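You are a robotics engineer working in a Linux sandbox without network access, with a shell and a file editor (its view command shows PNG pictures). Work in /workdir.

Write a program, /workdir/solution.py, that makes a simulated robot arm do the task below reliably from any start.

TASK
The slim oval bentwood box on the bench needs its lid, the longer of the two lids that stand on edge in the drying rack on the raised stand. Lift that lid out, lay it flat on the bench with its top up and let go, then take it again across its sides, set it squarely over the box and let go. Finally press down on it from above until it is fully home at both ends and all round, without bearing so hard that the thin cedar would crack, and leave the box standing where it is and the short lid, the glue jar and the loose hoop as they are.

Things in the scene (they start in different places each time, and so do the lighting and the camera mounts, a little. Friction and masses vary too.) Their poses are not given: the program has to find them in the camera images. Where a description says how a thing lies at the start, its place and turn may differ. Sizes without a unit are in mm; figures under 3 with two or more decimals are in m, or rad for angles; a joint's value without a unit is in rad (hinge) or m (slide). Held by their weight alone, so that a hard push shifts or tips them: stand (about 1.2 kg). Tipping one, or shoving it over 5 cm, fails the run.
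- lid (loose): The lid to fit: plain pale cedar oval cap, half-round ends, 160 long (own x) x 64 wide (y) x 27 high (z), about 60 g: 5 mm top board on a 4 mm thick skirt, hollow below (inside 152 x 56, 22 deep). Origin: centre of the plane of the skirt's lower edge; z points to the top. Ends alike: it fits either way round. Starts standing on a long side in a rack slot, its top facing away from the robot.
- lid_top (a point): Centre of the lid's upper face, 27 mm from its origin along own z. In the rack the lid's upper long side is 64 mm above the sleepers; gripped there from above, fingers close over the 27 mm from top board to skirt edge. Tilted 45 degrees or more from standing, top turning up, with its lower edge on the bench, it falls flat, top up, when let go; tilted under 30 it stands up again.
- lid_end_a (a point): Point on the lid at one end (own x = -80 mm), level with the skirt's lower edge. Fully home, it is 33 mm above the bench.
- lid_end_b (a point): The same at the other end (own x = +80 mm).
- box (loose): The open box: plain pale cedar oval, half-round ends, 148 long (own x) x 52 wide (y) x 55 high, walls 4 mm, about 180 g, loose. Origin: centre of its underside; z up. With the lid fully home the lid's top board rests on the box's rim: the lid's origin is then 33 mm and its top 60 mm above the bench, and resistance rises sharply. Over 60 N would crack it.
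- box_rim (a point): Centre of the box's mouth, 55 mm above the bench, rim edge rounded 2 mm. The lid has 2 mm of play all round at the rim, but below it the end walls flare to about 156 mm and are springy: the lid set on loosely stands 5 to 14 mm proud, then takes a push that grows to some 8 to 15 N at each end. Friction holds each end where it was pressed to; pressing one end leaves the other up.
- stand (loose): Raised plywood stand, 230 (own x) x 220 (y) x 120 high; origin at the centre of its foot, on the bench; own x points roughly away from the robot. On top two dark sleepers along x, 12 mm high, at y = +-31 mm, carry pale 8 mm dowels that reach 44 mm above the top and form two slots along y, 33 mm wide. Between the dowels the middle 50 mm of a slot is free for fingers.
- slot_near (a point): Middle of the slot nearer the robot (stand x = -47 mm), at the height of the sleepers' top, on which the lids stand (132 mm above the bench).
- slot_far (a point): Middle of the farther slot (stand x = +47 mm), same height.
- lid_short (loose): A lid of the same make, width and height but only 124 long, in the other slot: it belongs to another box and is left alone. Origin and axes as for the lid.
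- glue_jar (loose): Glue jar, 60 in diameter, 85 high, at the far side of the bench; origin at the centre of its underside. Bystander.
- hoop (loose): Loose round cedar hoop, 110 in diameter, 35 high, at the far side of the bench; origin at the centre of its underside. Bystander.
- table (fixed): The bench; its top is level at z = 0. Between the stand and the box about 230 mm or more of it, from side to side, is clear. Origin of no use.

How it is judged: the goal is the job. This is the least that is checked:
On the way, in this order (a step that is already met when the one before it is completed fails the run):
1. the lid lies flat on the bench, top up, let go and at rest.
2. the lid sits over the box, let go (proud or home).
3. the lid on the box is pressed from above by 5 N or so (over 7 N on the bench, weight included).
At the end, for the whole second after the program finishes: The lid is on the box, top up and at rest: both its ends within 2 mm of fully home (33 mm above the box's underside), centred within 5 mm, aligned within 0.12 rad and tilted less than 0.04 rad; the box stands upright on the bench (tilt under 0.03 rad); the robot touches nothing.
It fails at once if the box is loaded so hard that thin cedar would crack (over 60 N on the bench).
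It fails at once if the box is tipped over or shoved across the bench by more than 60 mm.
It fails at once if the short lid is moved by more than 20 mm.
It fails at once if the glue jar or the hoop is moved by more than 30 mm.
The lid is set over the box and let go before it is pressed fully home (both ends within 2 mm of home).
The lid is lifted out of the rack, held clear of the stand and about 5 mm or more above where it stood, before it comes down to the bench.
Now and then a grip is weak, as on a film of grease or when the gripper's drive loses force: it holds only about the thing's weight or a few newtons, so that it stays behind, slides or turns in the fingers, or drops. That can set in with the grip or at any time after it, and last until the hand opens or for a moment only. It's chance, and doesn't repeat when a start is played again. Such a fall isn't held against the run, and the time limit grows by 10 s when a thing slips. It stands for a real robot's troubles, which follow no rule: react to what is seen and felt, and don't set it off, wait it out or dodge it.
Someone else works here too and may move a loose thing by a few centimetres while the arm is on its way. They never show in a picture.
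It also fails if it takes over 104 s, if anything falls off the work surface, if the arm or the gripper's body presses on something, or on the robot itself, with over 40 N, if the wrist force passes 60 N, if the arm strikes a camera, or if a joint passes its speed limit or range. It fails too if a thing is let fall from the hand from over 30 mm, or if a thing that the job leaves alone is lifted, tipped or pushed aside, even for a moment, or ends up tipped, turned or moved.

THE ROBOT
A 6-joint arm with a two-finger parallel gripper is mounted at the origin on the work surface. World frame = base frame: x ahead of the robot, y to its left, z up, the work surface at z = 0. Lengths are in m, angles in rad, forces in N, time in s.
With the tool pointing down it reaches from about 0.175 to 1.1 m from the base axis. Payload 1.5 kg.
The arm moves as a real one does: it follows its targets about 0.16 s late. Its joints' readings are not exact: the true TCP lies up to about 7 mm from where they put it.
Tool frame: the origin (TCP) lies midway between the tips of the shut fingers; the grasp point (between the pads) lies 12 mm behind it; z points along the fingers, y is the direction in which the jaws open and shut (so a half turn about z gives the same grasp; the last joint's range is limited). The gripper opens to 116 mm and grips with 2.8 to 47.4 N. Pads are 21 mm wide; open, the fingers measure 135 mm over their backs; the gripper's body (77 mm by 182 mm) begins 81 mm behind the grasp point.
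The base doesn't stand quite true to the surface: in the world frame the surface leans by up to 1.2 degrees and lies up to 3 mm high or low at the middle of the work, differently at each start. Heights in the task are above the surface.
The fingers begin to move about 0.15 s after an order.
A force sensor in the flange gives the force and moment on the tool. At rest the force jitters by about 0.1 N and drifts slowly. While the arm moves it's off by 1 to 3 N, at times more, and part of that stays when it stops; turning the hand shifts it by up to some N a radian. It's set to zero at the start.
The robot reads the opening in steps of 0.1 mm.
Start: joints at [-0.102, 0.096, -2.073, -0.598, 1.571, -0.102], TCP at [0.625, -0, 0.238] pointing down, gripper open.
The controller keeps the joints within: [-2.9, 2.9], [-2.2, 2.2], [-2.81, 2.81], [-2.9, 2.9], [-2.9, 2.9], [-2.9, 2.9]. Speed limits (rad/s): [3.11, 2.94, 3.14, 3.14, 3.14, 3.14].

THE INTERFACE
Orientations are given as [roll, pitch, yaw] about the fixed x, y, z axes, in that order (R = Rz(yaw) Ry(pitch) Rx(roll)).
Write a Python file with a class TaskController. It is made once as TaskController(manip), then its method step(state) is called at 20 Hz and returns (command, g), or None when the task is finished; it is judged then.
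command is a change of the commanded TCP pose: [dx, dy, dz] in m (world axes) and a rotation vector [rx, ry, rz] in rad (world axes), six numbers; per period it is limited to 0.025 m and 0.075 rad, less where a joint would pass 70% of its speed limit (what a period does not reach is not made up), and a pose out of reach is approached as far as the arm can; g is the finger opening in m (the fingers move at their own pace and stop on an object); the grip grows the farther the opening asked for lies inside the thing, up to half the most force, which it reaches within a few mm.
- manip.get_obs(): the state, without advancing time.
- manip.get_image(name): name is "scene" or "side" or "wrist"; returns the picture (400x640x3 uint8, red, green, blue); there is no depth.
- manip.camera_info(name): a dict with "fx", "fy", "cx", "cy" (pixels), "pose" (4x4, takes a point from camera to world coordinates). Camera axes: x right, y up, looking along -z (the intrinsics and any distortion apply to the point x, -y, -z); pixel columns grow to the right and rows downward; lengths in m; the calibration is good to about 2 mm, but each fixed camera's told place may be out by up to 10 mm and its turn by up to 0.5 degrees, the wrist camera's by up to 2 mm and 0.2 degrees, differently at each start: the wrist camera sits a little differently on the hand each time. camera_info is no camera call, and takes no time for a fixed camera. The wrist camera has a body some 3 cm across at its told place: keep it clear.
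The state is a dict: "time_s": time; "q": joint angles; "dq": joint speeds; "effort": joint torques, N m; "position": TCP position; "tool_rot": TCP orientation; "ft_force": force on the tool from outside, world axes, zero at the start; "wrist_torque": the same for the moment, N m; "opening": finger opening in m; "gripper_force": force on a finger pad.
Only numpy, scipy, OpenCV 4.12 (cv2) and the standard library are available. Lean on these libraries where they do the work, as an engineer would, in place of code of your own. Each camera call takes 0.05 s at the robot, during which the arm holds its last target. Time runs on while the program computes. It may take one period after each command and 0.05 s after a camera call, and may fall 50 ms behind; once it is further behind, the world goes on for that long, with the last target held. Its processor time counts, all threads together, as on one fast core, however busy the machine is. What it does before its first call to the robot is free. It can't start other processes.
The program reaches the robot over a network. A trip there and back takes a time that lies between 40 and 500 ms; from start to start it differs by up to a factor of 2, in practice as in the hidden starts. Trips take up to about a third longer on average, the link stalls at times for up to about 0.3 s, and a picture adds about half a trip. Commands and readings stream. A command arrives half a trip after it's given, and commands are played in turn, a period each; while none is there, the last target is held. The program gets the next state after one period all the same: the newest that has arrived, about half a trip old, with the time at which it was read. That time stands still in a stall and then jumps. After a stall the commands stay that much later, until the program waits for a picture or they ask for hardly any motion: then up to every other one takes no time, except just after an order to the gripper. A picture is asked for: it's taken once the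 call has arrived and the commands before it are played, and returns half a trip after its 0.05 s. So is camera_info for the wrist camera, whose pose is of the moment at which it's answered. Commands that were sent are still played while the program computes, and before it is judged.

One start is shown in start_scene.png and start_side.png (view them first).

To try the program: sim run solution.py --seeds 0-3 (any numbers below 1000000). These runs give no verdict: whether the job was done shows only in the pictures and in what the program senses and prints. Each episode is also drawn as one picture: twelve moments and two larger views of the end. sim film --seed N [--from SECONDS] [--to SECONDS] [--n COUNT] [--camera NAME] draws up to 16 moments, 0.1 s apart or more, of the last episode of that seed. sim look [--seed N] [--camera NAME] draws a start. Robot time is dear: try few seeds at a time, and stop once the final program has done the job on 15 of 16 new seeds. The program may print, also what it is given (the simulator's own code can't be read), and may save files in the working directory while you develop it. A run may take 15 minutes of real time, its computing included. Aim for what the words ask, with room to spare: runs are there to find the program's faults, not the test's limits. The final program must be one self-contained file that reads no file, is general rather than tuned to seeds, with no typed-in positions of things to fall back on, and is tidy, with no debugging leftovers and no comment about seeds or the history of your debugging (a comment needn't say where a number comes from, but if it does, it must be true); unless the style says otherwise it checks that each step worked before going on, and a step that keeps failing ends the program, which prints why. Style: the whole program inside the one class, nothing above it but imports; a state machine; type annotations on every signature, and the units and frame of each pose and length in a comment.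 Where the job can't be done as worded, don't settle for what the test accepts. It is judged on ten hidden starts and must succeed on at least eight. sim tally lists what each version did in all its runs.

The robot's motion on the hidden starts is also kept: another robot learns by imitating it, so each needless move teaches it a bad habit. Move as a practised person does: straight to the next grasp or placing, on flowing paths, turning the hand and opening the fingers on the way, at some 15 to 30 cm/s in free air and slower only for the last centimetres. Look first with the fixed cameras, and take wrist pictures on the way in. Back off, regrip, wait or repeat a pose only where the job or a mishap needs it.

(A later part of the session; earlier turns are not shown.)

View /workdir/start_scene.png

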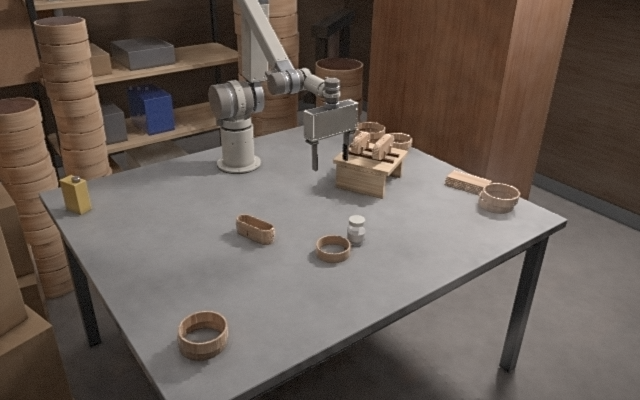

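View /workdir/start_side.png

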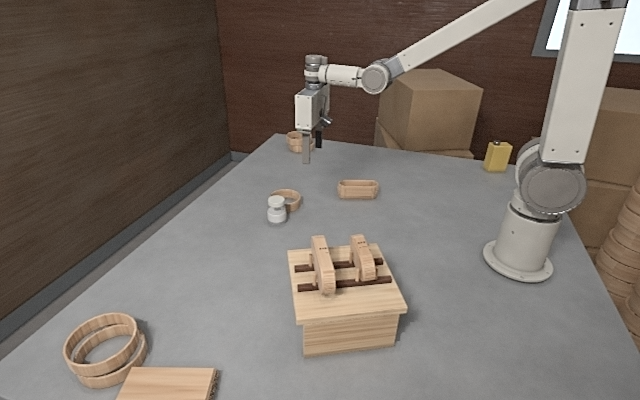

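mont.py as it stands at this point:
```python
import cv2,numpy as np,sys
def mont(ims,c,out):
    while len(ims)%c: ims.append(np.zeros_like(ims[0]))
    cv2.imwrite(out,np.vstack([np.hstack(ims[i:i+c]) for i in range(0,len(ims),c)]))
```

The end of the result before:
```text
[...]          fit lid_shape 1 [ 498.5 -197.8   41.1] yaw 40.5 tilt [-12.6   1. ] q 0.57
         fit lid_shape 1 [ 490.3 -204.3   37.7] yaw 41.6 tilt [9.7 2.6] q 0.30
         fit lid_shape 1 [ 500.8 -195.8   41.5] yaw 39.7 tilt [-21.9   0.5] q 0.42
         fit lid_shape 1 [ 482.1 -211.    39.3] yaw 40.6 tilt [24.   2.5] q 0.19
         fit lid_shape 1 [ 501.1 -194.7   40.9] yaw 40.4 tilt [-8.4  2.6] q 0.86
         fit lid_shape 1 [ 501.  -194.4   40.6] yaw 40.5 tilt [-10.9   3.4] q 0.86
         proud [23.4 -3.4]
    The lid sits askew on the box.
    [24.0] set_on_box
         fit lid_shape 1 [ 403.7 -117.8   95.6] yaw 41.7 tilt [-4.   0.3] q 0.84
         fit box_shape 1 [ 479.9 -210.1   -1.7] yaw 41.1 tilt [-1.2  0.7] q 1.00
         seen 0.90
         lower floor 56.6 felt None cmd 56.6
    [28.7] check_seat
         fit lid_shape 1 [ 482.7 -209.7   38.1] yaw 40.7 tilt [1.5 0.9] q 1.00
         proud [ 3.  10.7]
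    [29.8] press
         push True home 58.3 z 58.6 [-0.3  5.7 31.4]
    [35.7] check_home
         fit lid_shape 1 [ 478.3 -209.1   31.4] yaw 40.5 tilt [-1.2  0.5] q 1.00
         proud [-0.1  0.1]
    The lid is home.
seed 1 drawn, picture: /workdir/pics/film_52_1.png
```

```bash
cd /workdir; awk 'length>120{print FNR}' solution.py; sim run solution.py --seeds 100-103; sim run solution.py --seeds 104-107
```

```text
seed 100: ran (29.43 s, 0.2 s of it while the program computed)
  peaks (forces smoothed over 0.04 s; joint_speed as a share of its limit): {'wrist_N': 34.3, 'joint_speed': 0.48}
  printed:
    The lid is home.
seed 101: ran (29.43 s, 0.23 s of it while the program computed)
  peaks (forces smoothed over 0.04 s; joint_speed as a share of its limit): {'wrist_N': 33.89, 'joint_speed': 0.54}
  printed:
    The lid is home.
seed 102: ran (29.87 s, 0.18 s of it while the program computed)
  peaks (forces smoothed over 0.04 s; joint_speed as a share of its limit): {'wrist_N': 38.27, 'joint_speed': 0.54}
  printed:
    The lid is home.
seed 103: ran (29.35 s, 0.24 s of it while the program computed)
  peaks (forces smoothed over 0.04 s; joint_speed as a share of its limit): {'wrist_N': 37.01, 'joint_speed': 0.5}
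  printed:
    The lid is home.
seed 100 drawn, picture: /workdir/pics/film_56_100.png
seed 101 drawn, picture: /workdir/pics/film_56_101.png
seed 102 drawn, picture: /workdir/pics/film_56_102.png
seed 103 drawn, picture: /workdir/pics/film_56_103.png
4 run
seed 104: ran (35.29 s, 0.2 s of it while the program computed)
  peaks (forces smoothed over 0.04 s; joint_speed as a share of its limit): {'wrist_N': 38.36, 'joint_speed': 0.5}
  printed:
    The lid slipped on the way to the box.
    The lid is home.
seed 105: ran (29.01 s, 0.16 s of it while the program computed)
  peaks (forces smoothed over 0.04 s; joint_speed as a share of its limit): {'wrist_N': 36.62, 'joint_speed': 0.53}
  printed:
    The lid is home.
seed 106: ran (27.07 s, 0.19 s of it while the program computed)
  peaks (forces smoothed over 0.04 s; joint_speed as a share of its limit): {'wrist_N': 32.44, 'joint_speed': 0.52}
  printed:
    The lid is home.
seed 107: ran (35.3 s, 0.17 s of it while the program computed)
  peaks (forces smoothed over 0.04 s; joint_speed as a share of its limit): {'wrist_N': 36.36, 'joint_speed': 0.5}
  printed:
    The lid slipped on the way to the bench.
    The lid is home.
seed 104 drawn, picture: /workdir/pics/film_60_104.png
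seed 105 drawn, picture: /workdir/pics/film_60_105.png
seed 106 drawn, picture: /workdir/pics/film_60_106.png
seed 107 drawn, picture: /workdir/pics/film_60_107.png
4 run
```

```bash
cd /workdir; python3 -c "
from mont import *
import glob
mont([cv2.imread(glob.glob(f'pics/film_*_{s}.png')[0])[675:] for s in range(100,108)],2,'a.png')"
```

View /workdir/a.png

View /workdir/pics/film_60_107.png

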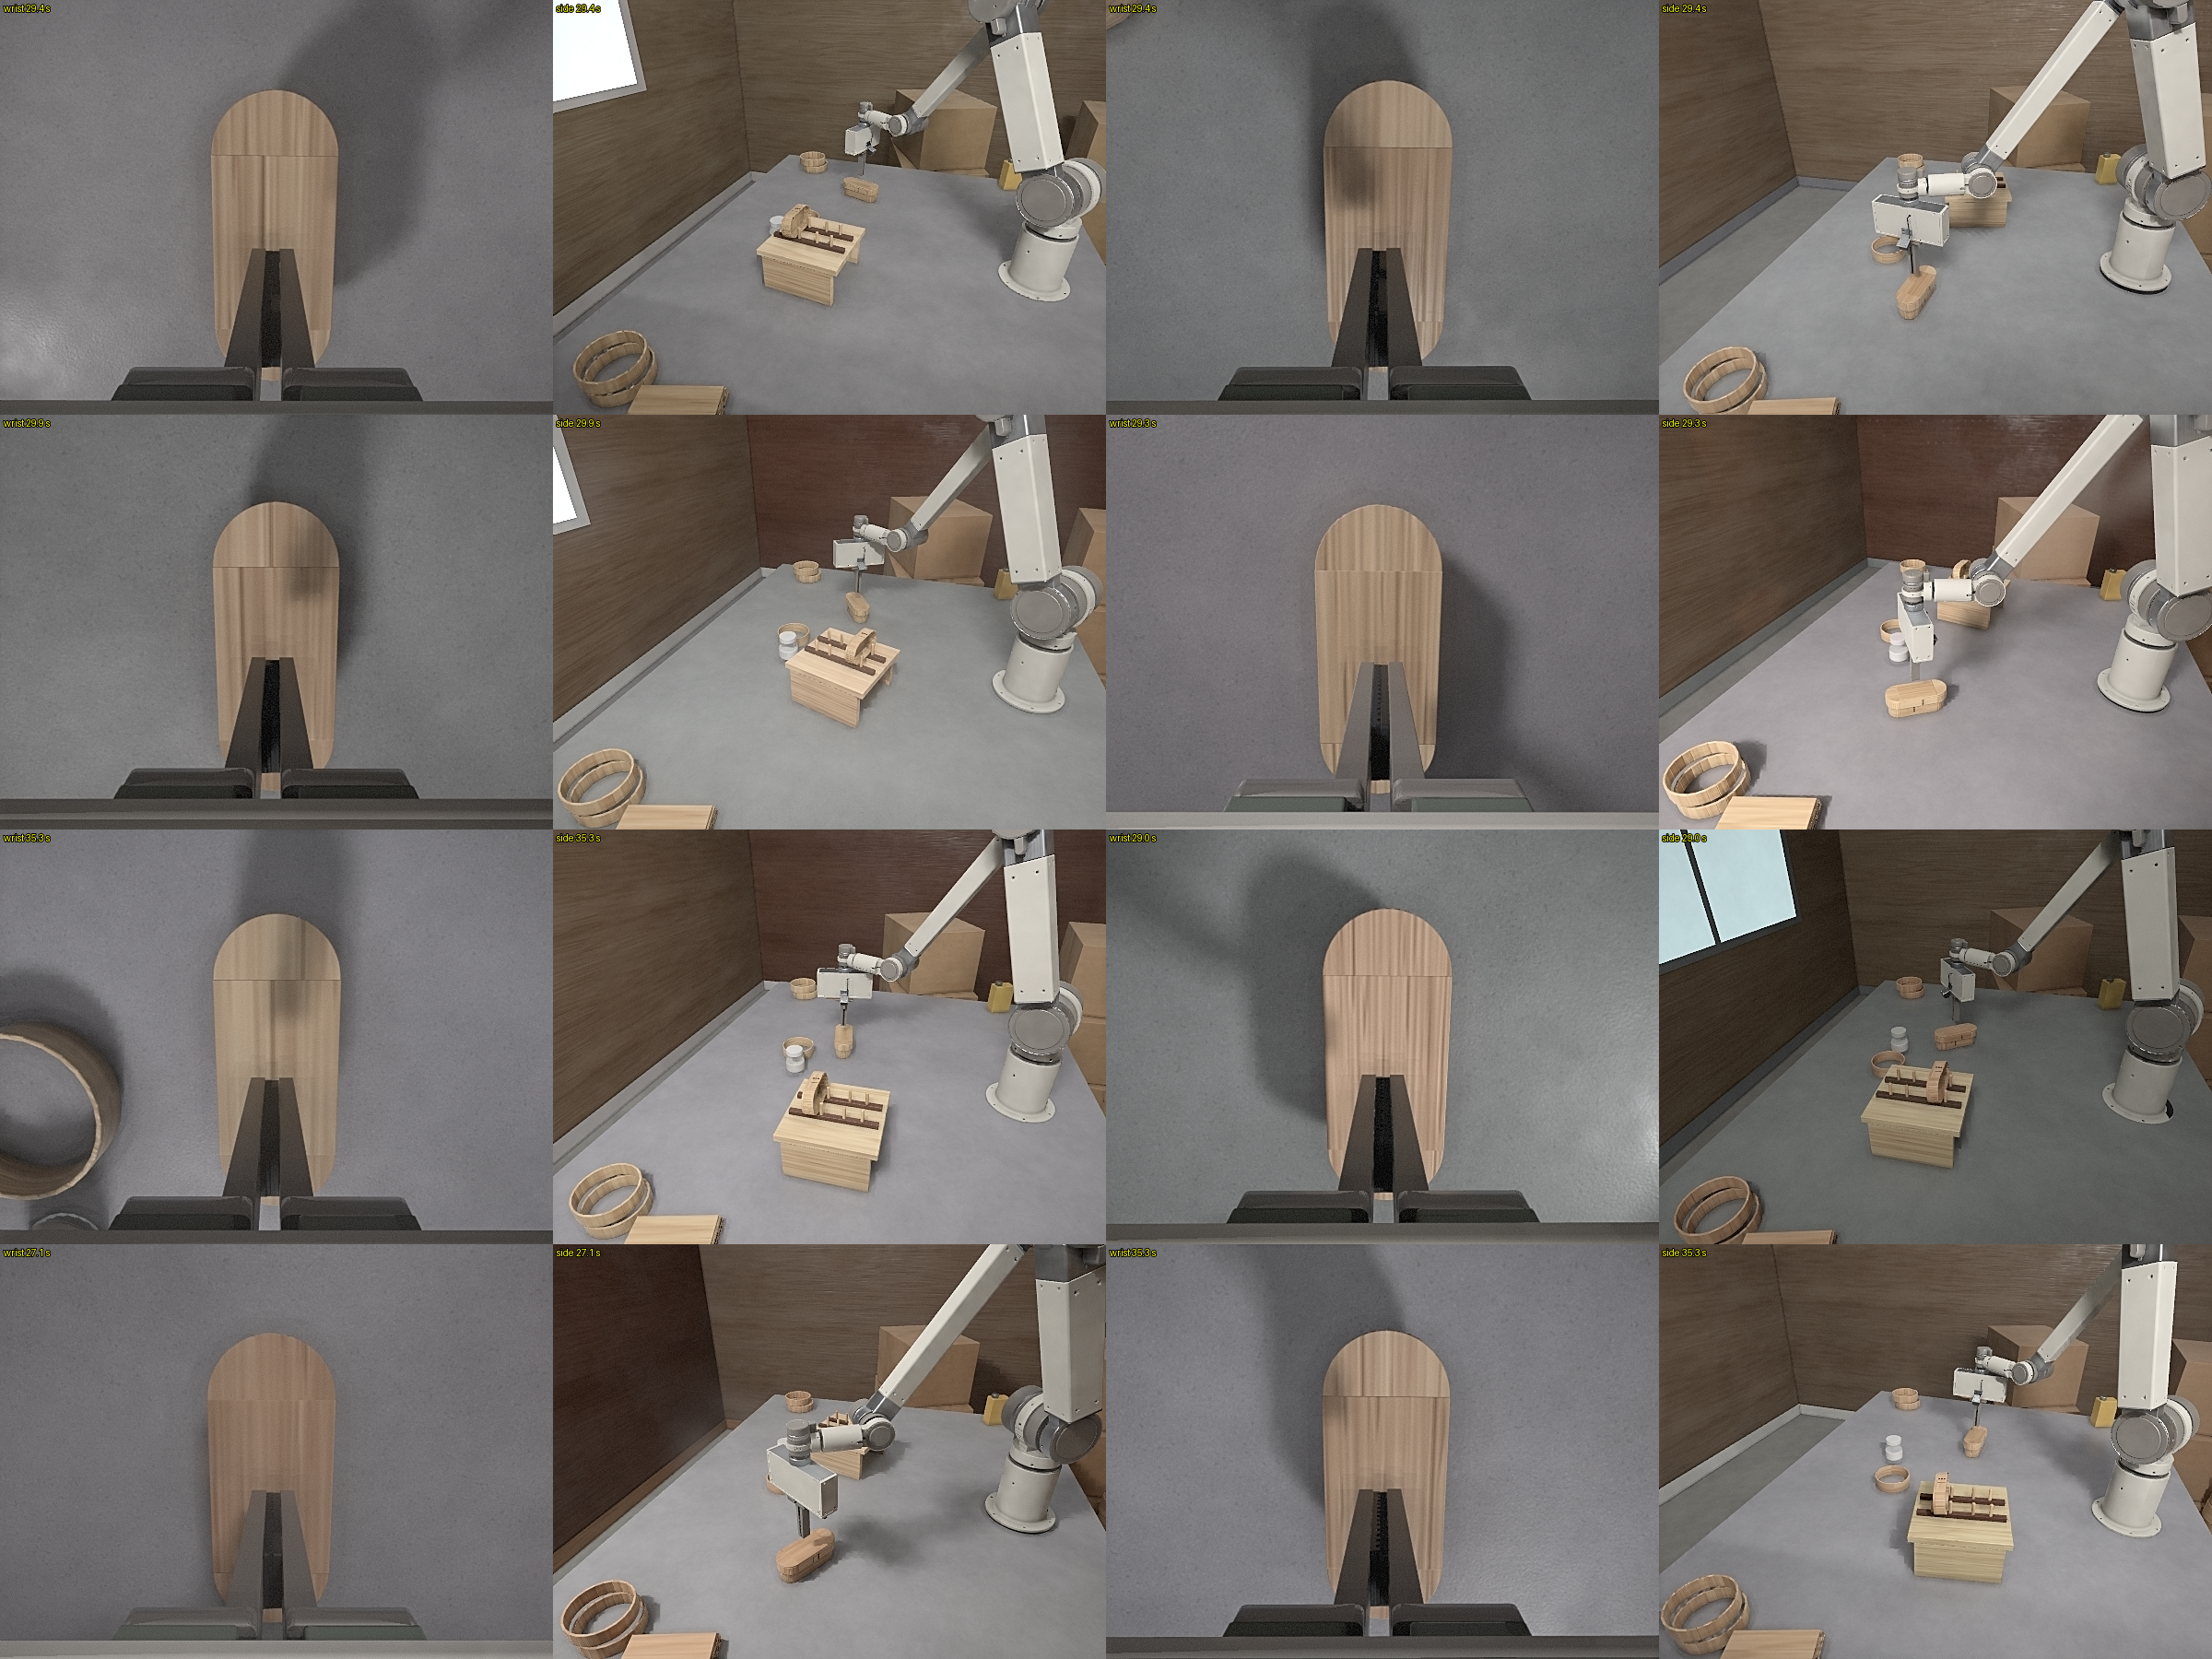

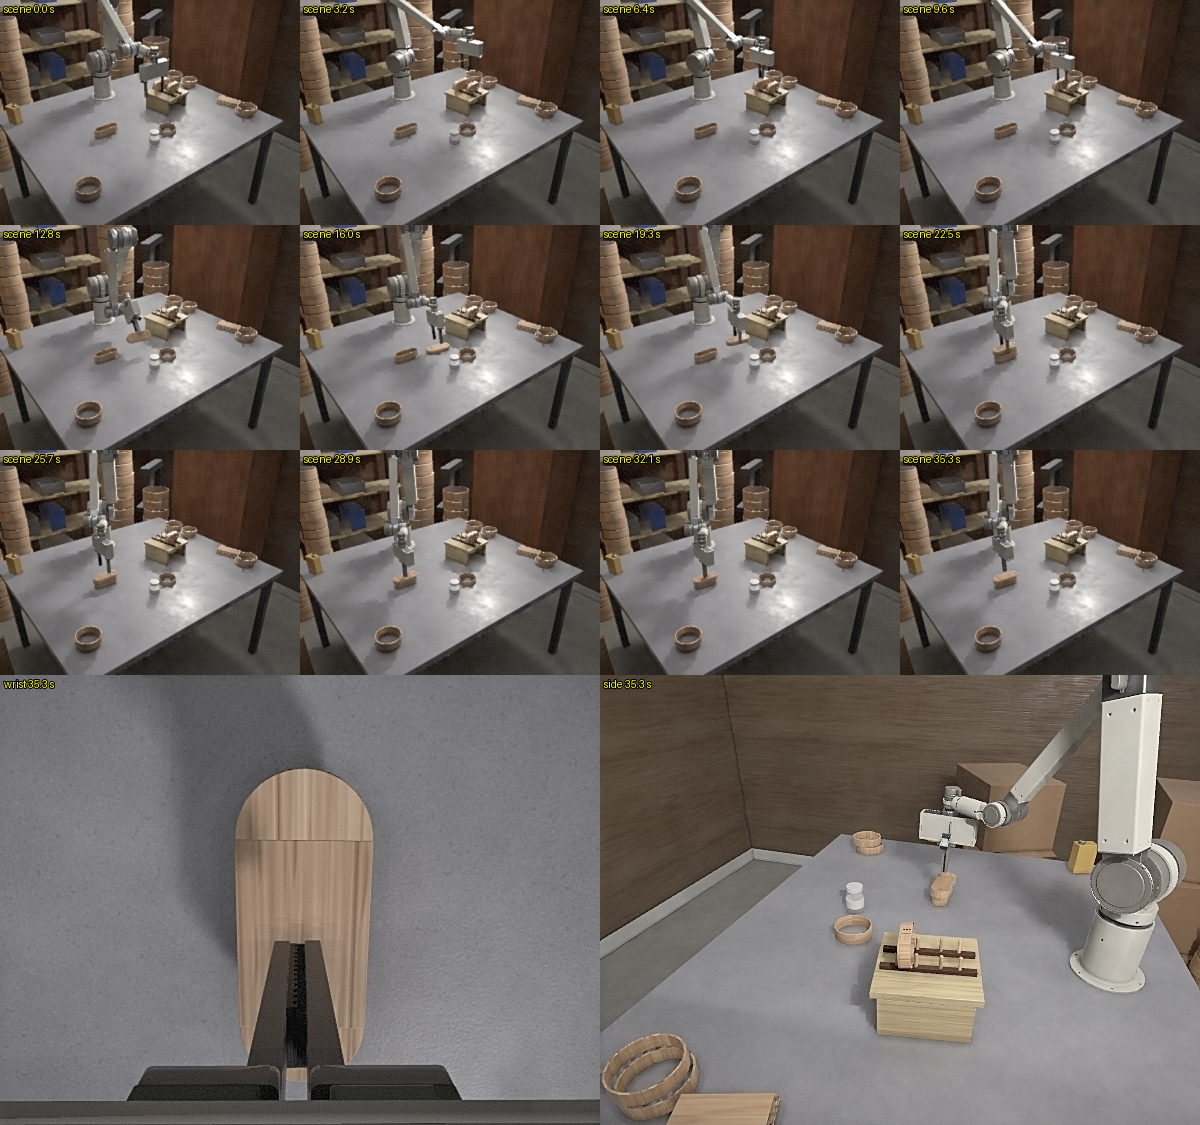

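```bash
cd /workdir; sim run solution.py --seeds 108-111 | grep -v -e drawn -e printed; sim run solution.py --seeds 112-115| grep -v -e drawn -e printed; python3 -c "
from mont import *
import glob
mont([cv2.imread(glob.glob(f'pics/film_*_{s}.png')[0])[675:] for s in range(108,116)],2,'a.png')"
```

View /workdir/a.png

```text
seed 108: ran (29.3 s, 0.17 s of it while the program computed)
  peaks (forces smoothed over 0.04 s; joint_speed as a share of its limit): {'wrist_N': 38.06, 'joint_speed': 0.48}
    The lid is home.
seed 109: ran (35.85 s, 0.35 s of it while the program computed)
  peaks (forces smoothed over 0.04 s; joint_speed as a share of its limit): {'wrist_N': 35.83, 'joint_speed': 0.56}
    The lid slipped beside the box.
    The lid is home.
seed 110: ran (30.13 s, 0.19 s of it while the program computed)
  peaks (forces smoothed over 0.04 s; joint_speed as a share of its limit): {'wrist_N': 38.51, 'joint_speed': 0.55}
    The lid is home.
seed 111: ran (28.58 s, 0.2 s of it while the program computed)
  peaks (forces smoothed over 0.04 s; joint_speed as a share of its limit): {'wrist_N': 35.22, 'joint_speed': 0.51}
    The lid is home.
4 run
seed 112: ran (27.16 s, 0.22 s of it while the program computed)
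  peaks (forces smoothed over 0.04 s; joint_speed as a share of its limit): {'wrist_N': 32.7, 'joint_speed': 0.5}
    The lid is home.
seed 113: ran (30.05 s, 0.19 s of it while the program computed)
  peaks (forces smoothed over 0.04 s; joint_speed as a share of its limit): {'wrist_N': 33.55, 'joint_speed': 0.48}
    The lid is home.
seed 114: ran (26.36 s, 0.27 s of it while the program computed)
  peaks (forces smoothed over 0.04 s; joint_speed as a share of its limit): {'wrist_N': 34.75, 'joint_speed': 0.51}
    The lid is home.
seed 115: ran (29.82 s, 0.18 s of it while the program computed)
  peaks (forces smoothed over 0.04 s; joint_speed as a share of its limit): {'wrist_N': 36.94, 'joint_speed': 0.48}
    The lid is home.
4 run
```

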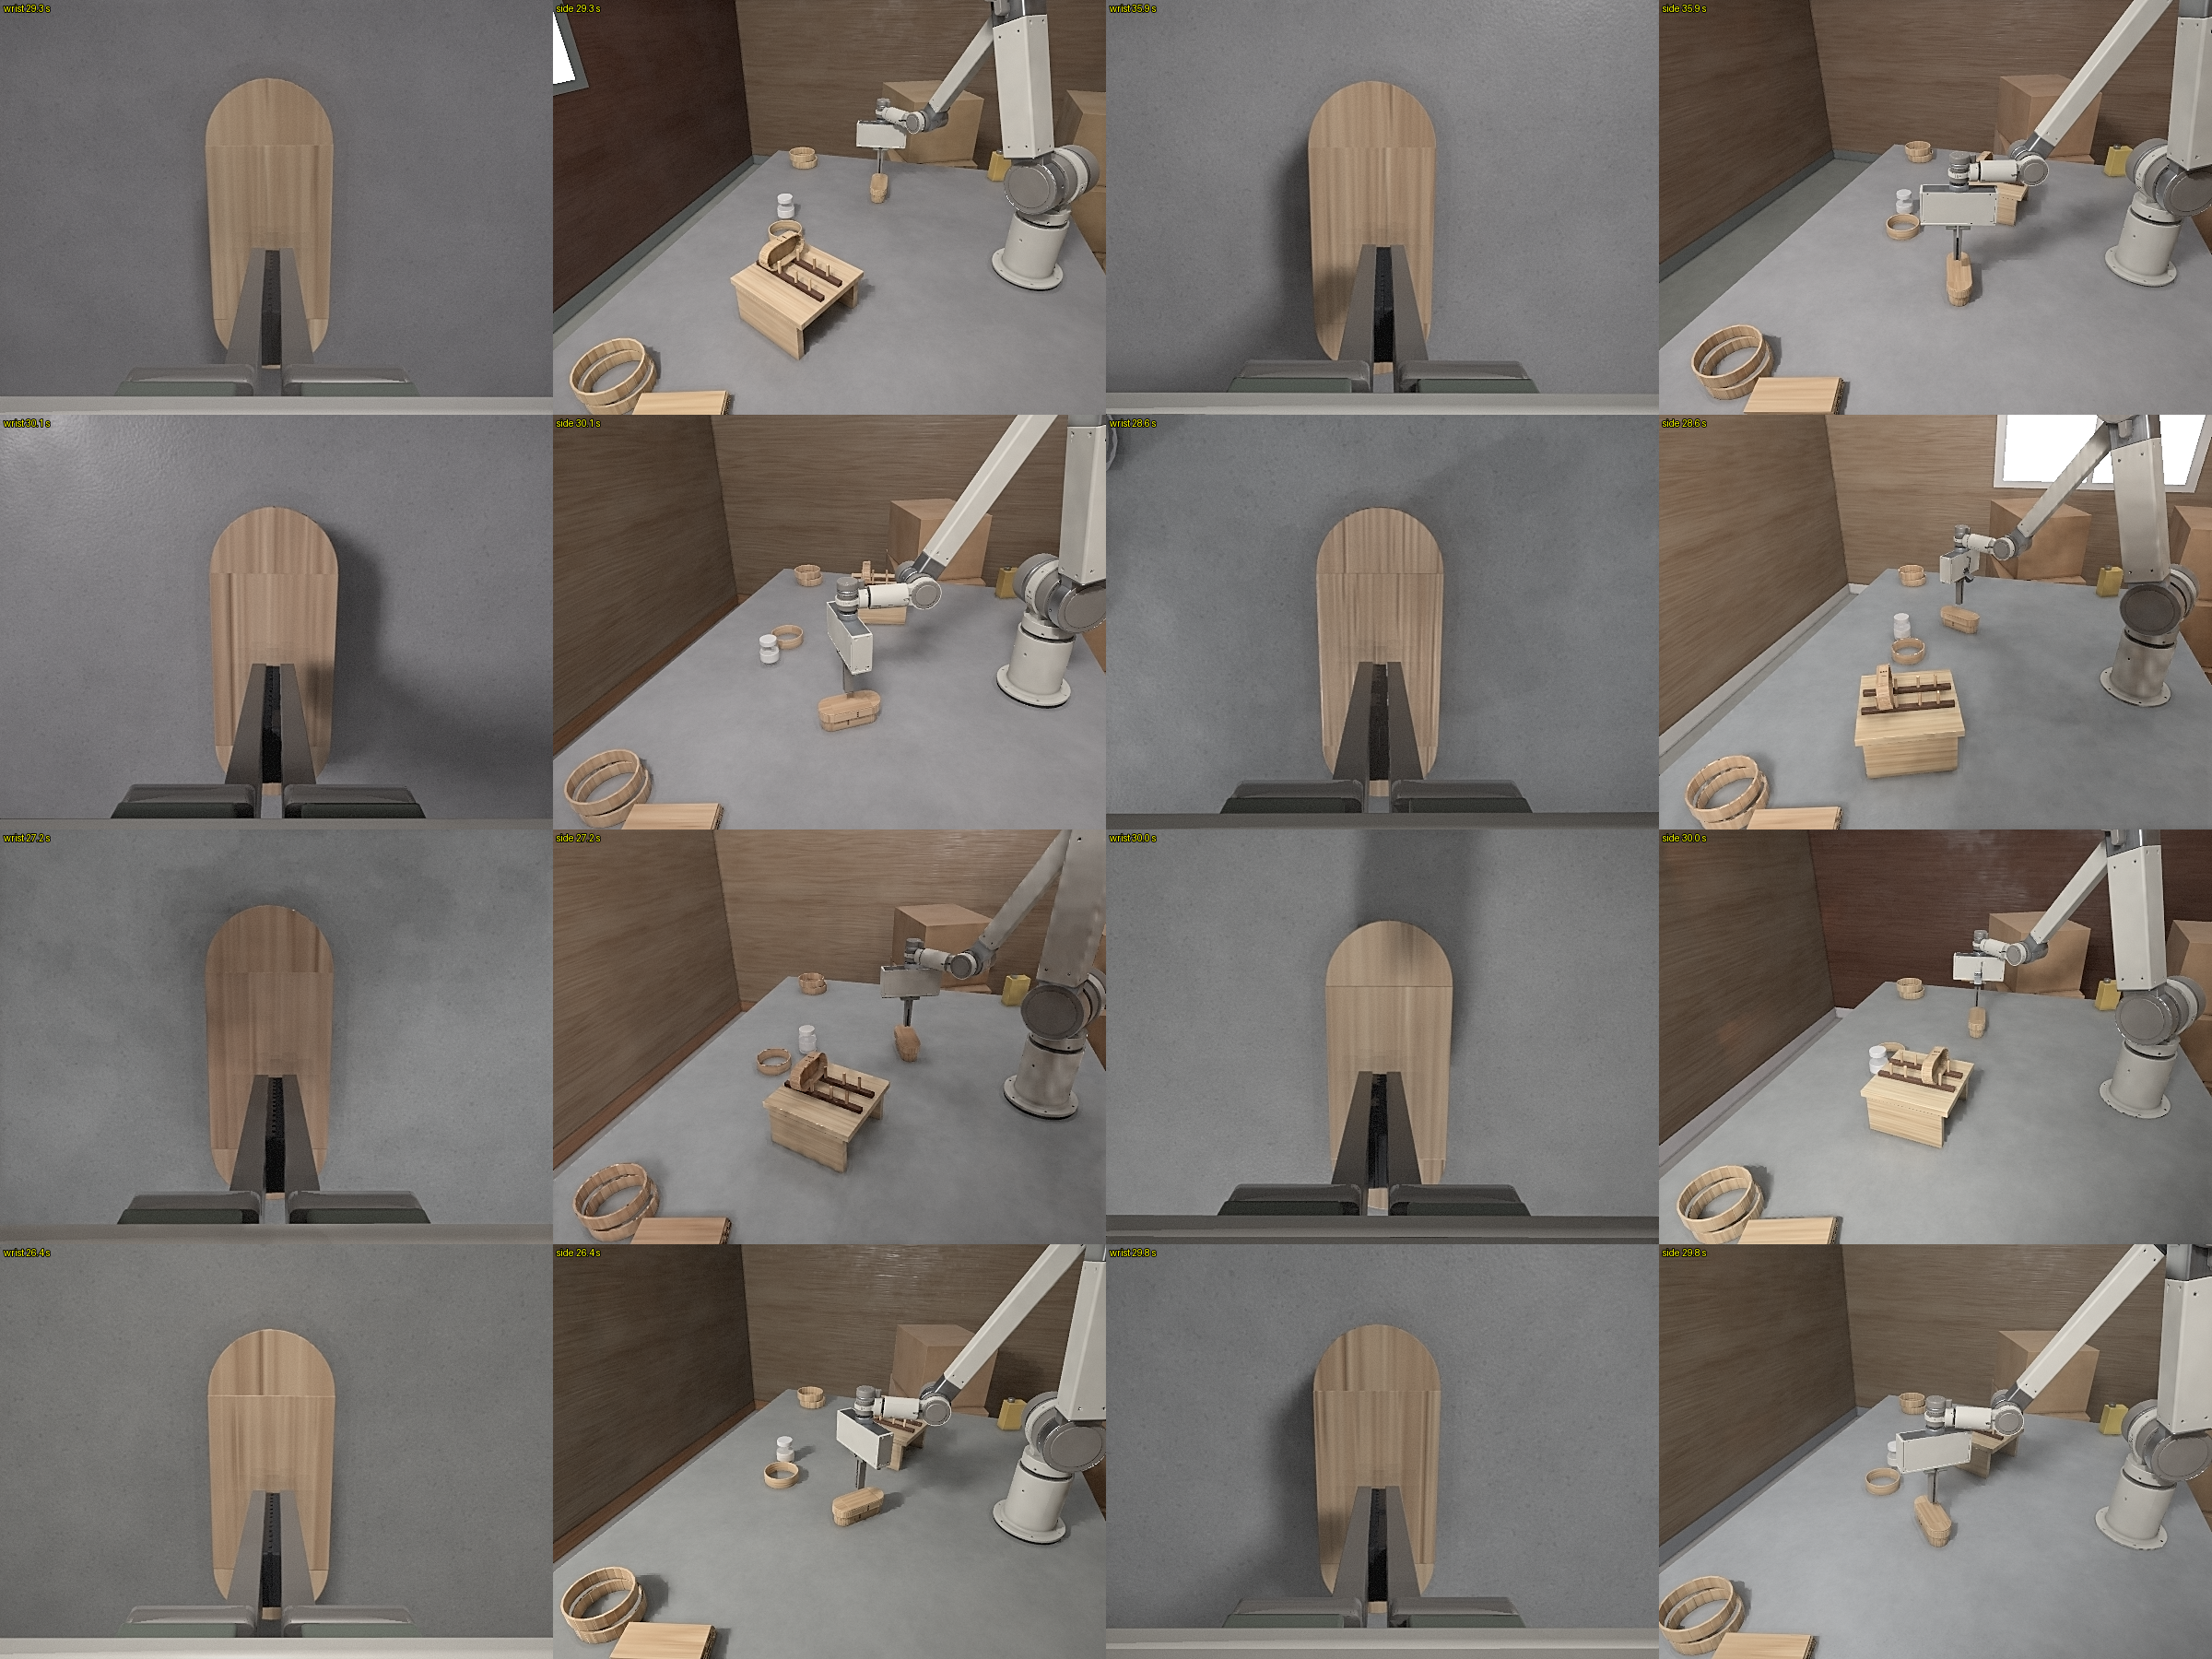

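```bash
cd /workdir; python3 - <<'E'
import ast,re
src=open('solution.py').read();t=ast.parse(src)
print({type(n).__name__ for n in t.body},len(src.splitlines()))
F=[n for n in ast.walk(t) if isinstance(n,ast.FunctionDef)]
print('unannotated',[f.name for f in F if f.returns is None or any(a.annotation is None and a.arg!='self' for a in f.args.args)])
print('unused',[f.name for f in F if len(re.findall(f.name,src,re.I))<2],re.findall(r'(?i)seed|open\(|lambda|pickle',src))
E
sim tally solution.py | tail -8; sim film --seed 109 --from 13.5 --to 22 --n 8 --camera side; sim film --seed 104 --from 12 --to 19 --n 8 --camera scene
```

```text
{'ClassDef', 'Import', 'ImportFrom'} 974
unannotated []
unused ['__init__'] []
version 20, dev.py: 1 runs, on seeds 7; peak wrist force 37 N, highest fall 55 mm, largest shift of a thing to be left alone 16 mm
version 21, dev.py: 1 runs, on seeds 11; peak wrist force 30 N, highest fall 4 mm, largest shift of a thing to be left alone 6 mm
version 22, dev.py: 1 runs, on seeds 4; peak wrist force 36 N, highest fall 123 mm, largest shift of a thing to be left alone 2 mm
version 23, dev.py: 1 runs, on seeds 10; peak wrist force 36 N, highest fall 83 mm, largest shift of a thing to be left alone 3 mm
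version 24, dev.py: 1 runs, on seeds 12; peak wrist force 56 N, highest fall 4 mm, largest shift of a thing to be left alone 46 mm
version 25, dev.py: 1 runs, on seeds 12; peak wrist force 37 N, highest fall 4 mm, largest shift of a thing to be left alone 3 mm
version 26, dev.py: 1 runs, on seeds 1; peak wrist force 34 N, highest fall 2 mm, largest shift of a thing to be left alone 4 mm
version 27, solution.py as it stands: 16 runs, on seeds 100-115; peak wrist force 38 N, highest fall 80 mm, largest shift of a thing to be left alone 7 mm
picture: /workdir/pics/part_3_109.png
picture: /workdir/pics/part_4_104.png
```

```bash
cd /workdir; sim tally | cut -c1-210
```

View /workdir/pics/part_3_109.png

View /workdir/pics/part_4_104.png

```text
versions 1-15: 41 runs
version 16, dev.py: 1 runs, on seeds 7; peak wrist force 4 N, highest fall 41 mm, largest shift of a thing to be left alone 4 mm
version 17, dev.py: 1 runs, on seeds 10; peak wrist force 4 N, highest fall 72 mm, largest shift of a thing to be left alone 3 mm
version 18, dev.py: 1 runs, on seeds 10; peak wrist force 36 N, highest fall 64 mm, largest shift of a thing to be left alone 3 mm
version 19, dev.py: 1 runs, on seeds 6; peak wrist force 37 N, highest fall 25 mm, largest shift of a thing to be left alone 16 mm
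version 20, dev.py: 1 runs, on seeds 7; peak wrist force 37 N, highest fall 55 mm, largest shift of a thing to be left alone 16 mm
version 21, dev.py: 1 runs, on seeds 11; peak wrist force 30 N, highest fall 4 mm, largest shift of a thing to be left alone 6 mm
version 22, dev.py: 1 runs, on seeds 4; peak wrist force 36 N, highest fall 123 mm, largest shift of a thing to be left alone 2 mm
version 23, dev.py: 1 runs, on seeds 10; peak wrist force 36 N, highest fall 83 mm, largest shift of a thing to be left alone 3 mm
version 24, dev.py: 1 runs, on seeds 12; peak wrist force 56 N, highest fall 4 mm, largest shift of a thing to be left alone 46 mm
version 25, dev.py: 1 runs, on seeds 12; peak wrist force 37 N, highest fall 4 mm, largest shift of a thing to be left alone 3 mm
version 26, dev.py: 1 runs, on seeds 1; peak wrist force 34 N, highest fall 2 mm, largest shift of a thing to be left alone 4 mm
version 27, solution.py as it stands: 16 runs, on seeds 100-115; peak wrist force 38 N, highest fall 80 mm, largest shift of a thing to be left alone 7 mm
```

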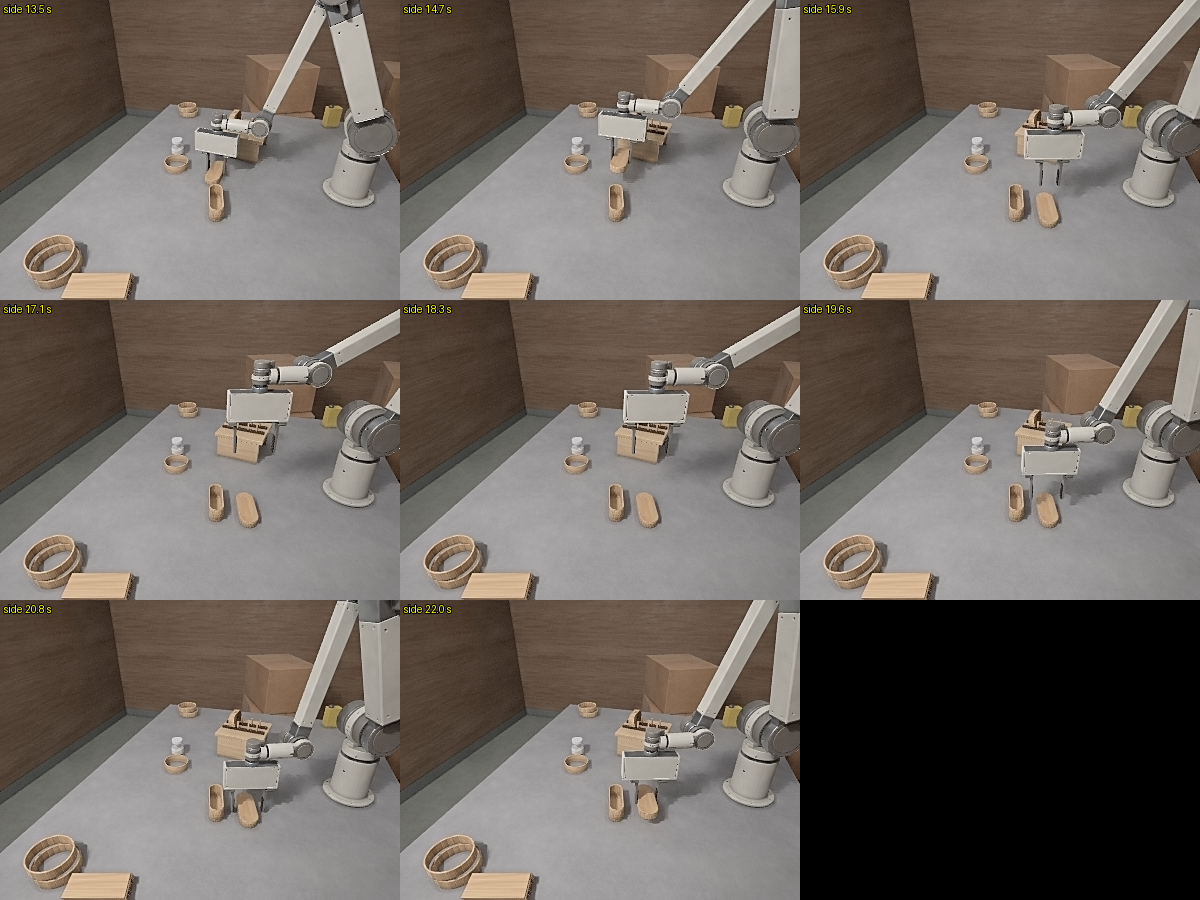

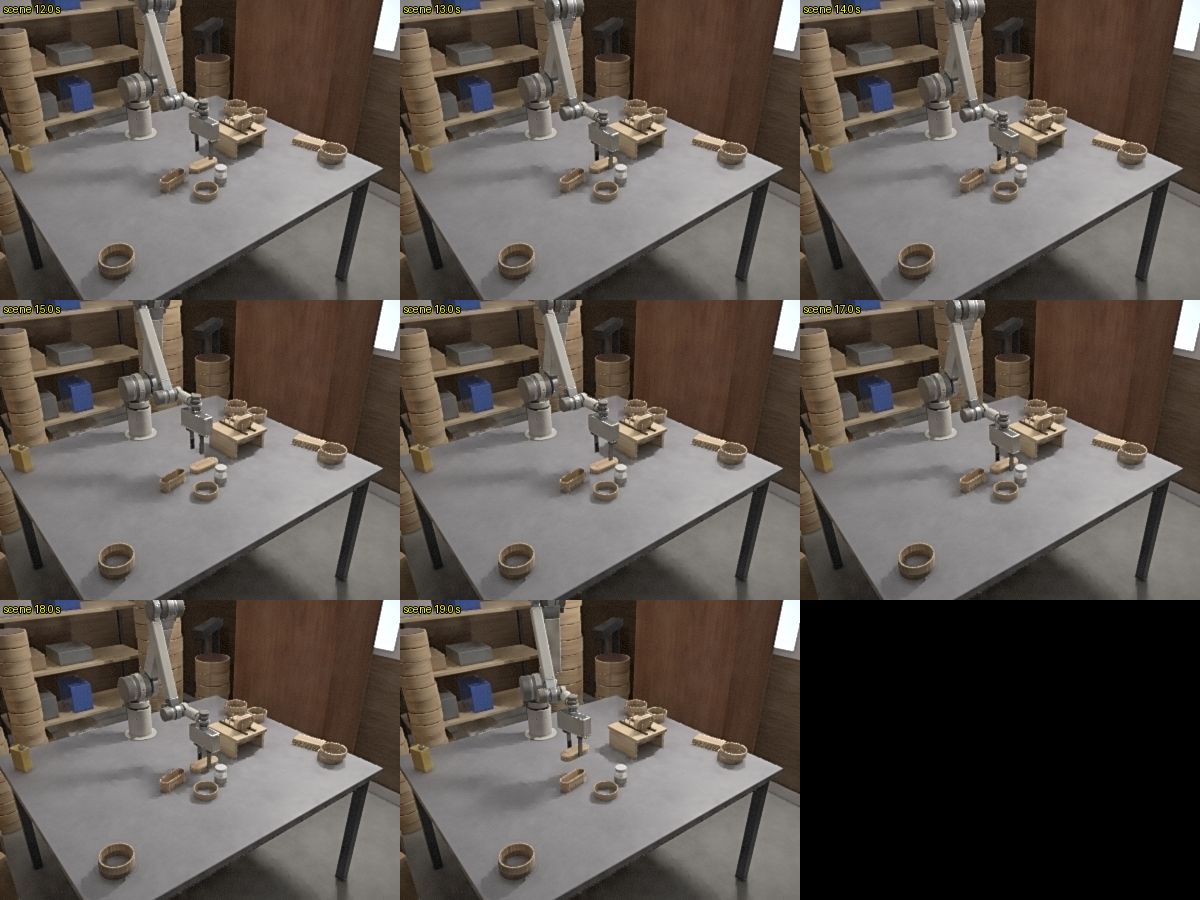

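```bash
cd /workdir; cat > df.py <<'E'
import subprocess,cv2,numpy as np,sys
from mont import mont
o=[]
for s,cam in [(6,'side'),(6,'scene'),(7,'scene')]+[(k,'side' if k in(100,102,104,105,107,108,111,112,113) else 'scene') for k in range(100,116)]:
    p=subprocess.run(f'sim film --seed {s} --n 2 --camera {cam}',shell=True,capture_output=True,text=True).stdout.split()[-1]
    im=cv2.imread(p);w=im.shape[1]//2;a,b=[cv2.cvtColor(x,6) for x in(im[:,:w],im[:,w:])]
    d=np.dstack([b,b,a]);d=d[130:390,170:450] if cam=='side' else d[110:330,150:430];d=cv2.resize(d,(560,520 if cam=='side' else 440),interpolation=cv2.INTER_CUBIC);d=np.pad(d,((0,520-len(d)),(0,0),(0,0)));cv2.putText(d,str(s),(5,25),0,.8,(0,255,255),2);o.append(d)
mont(o[:3],3,'a.png');mont(o[3:],4,'b.png')
E
python3 df.py
```

View /workdir/a.png

View /workdir/b.png

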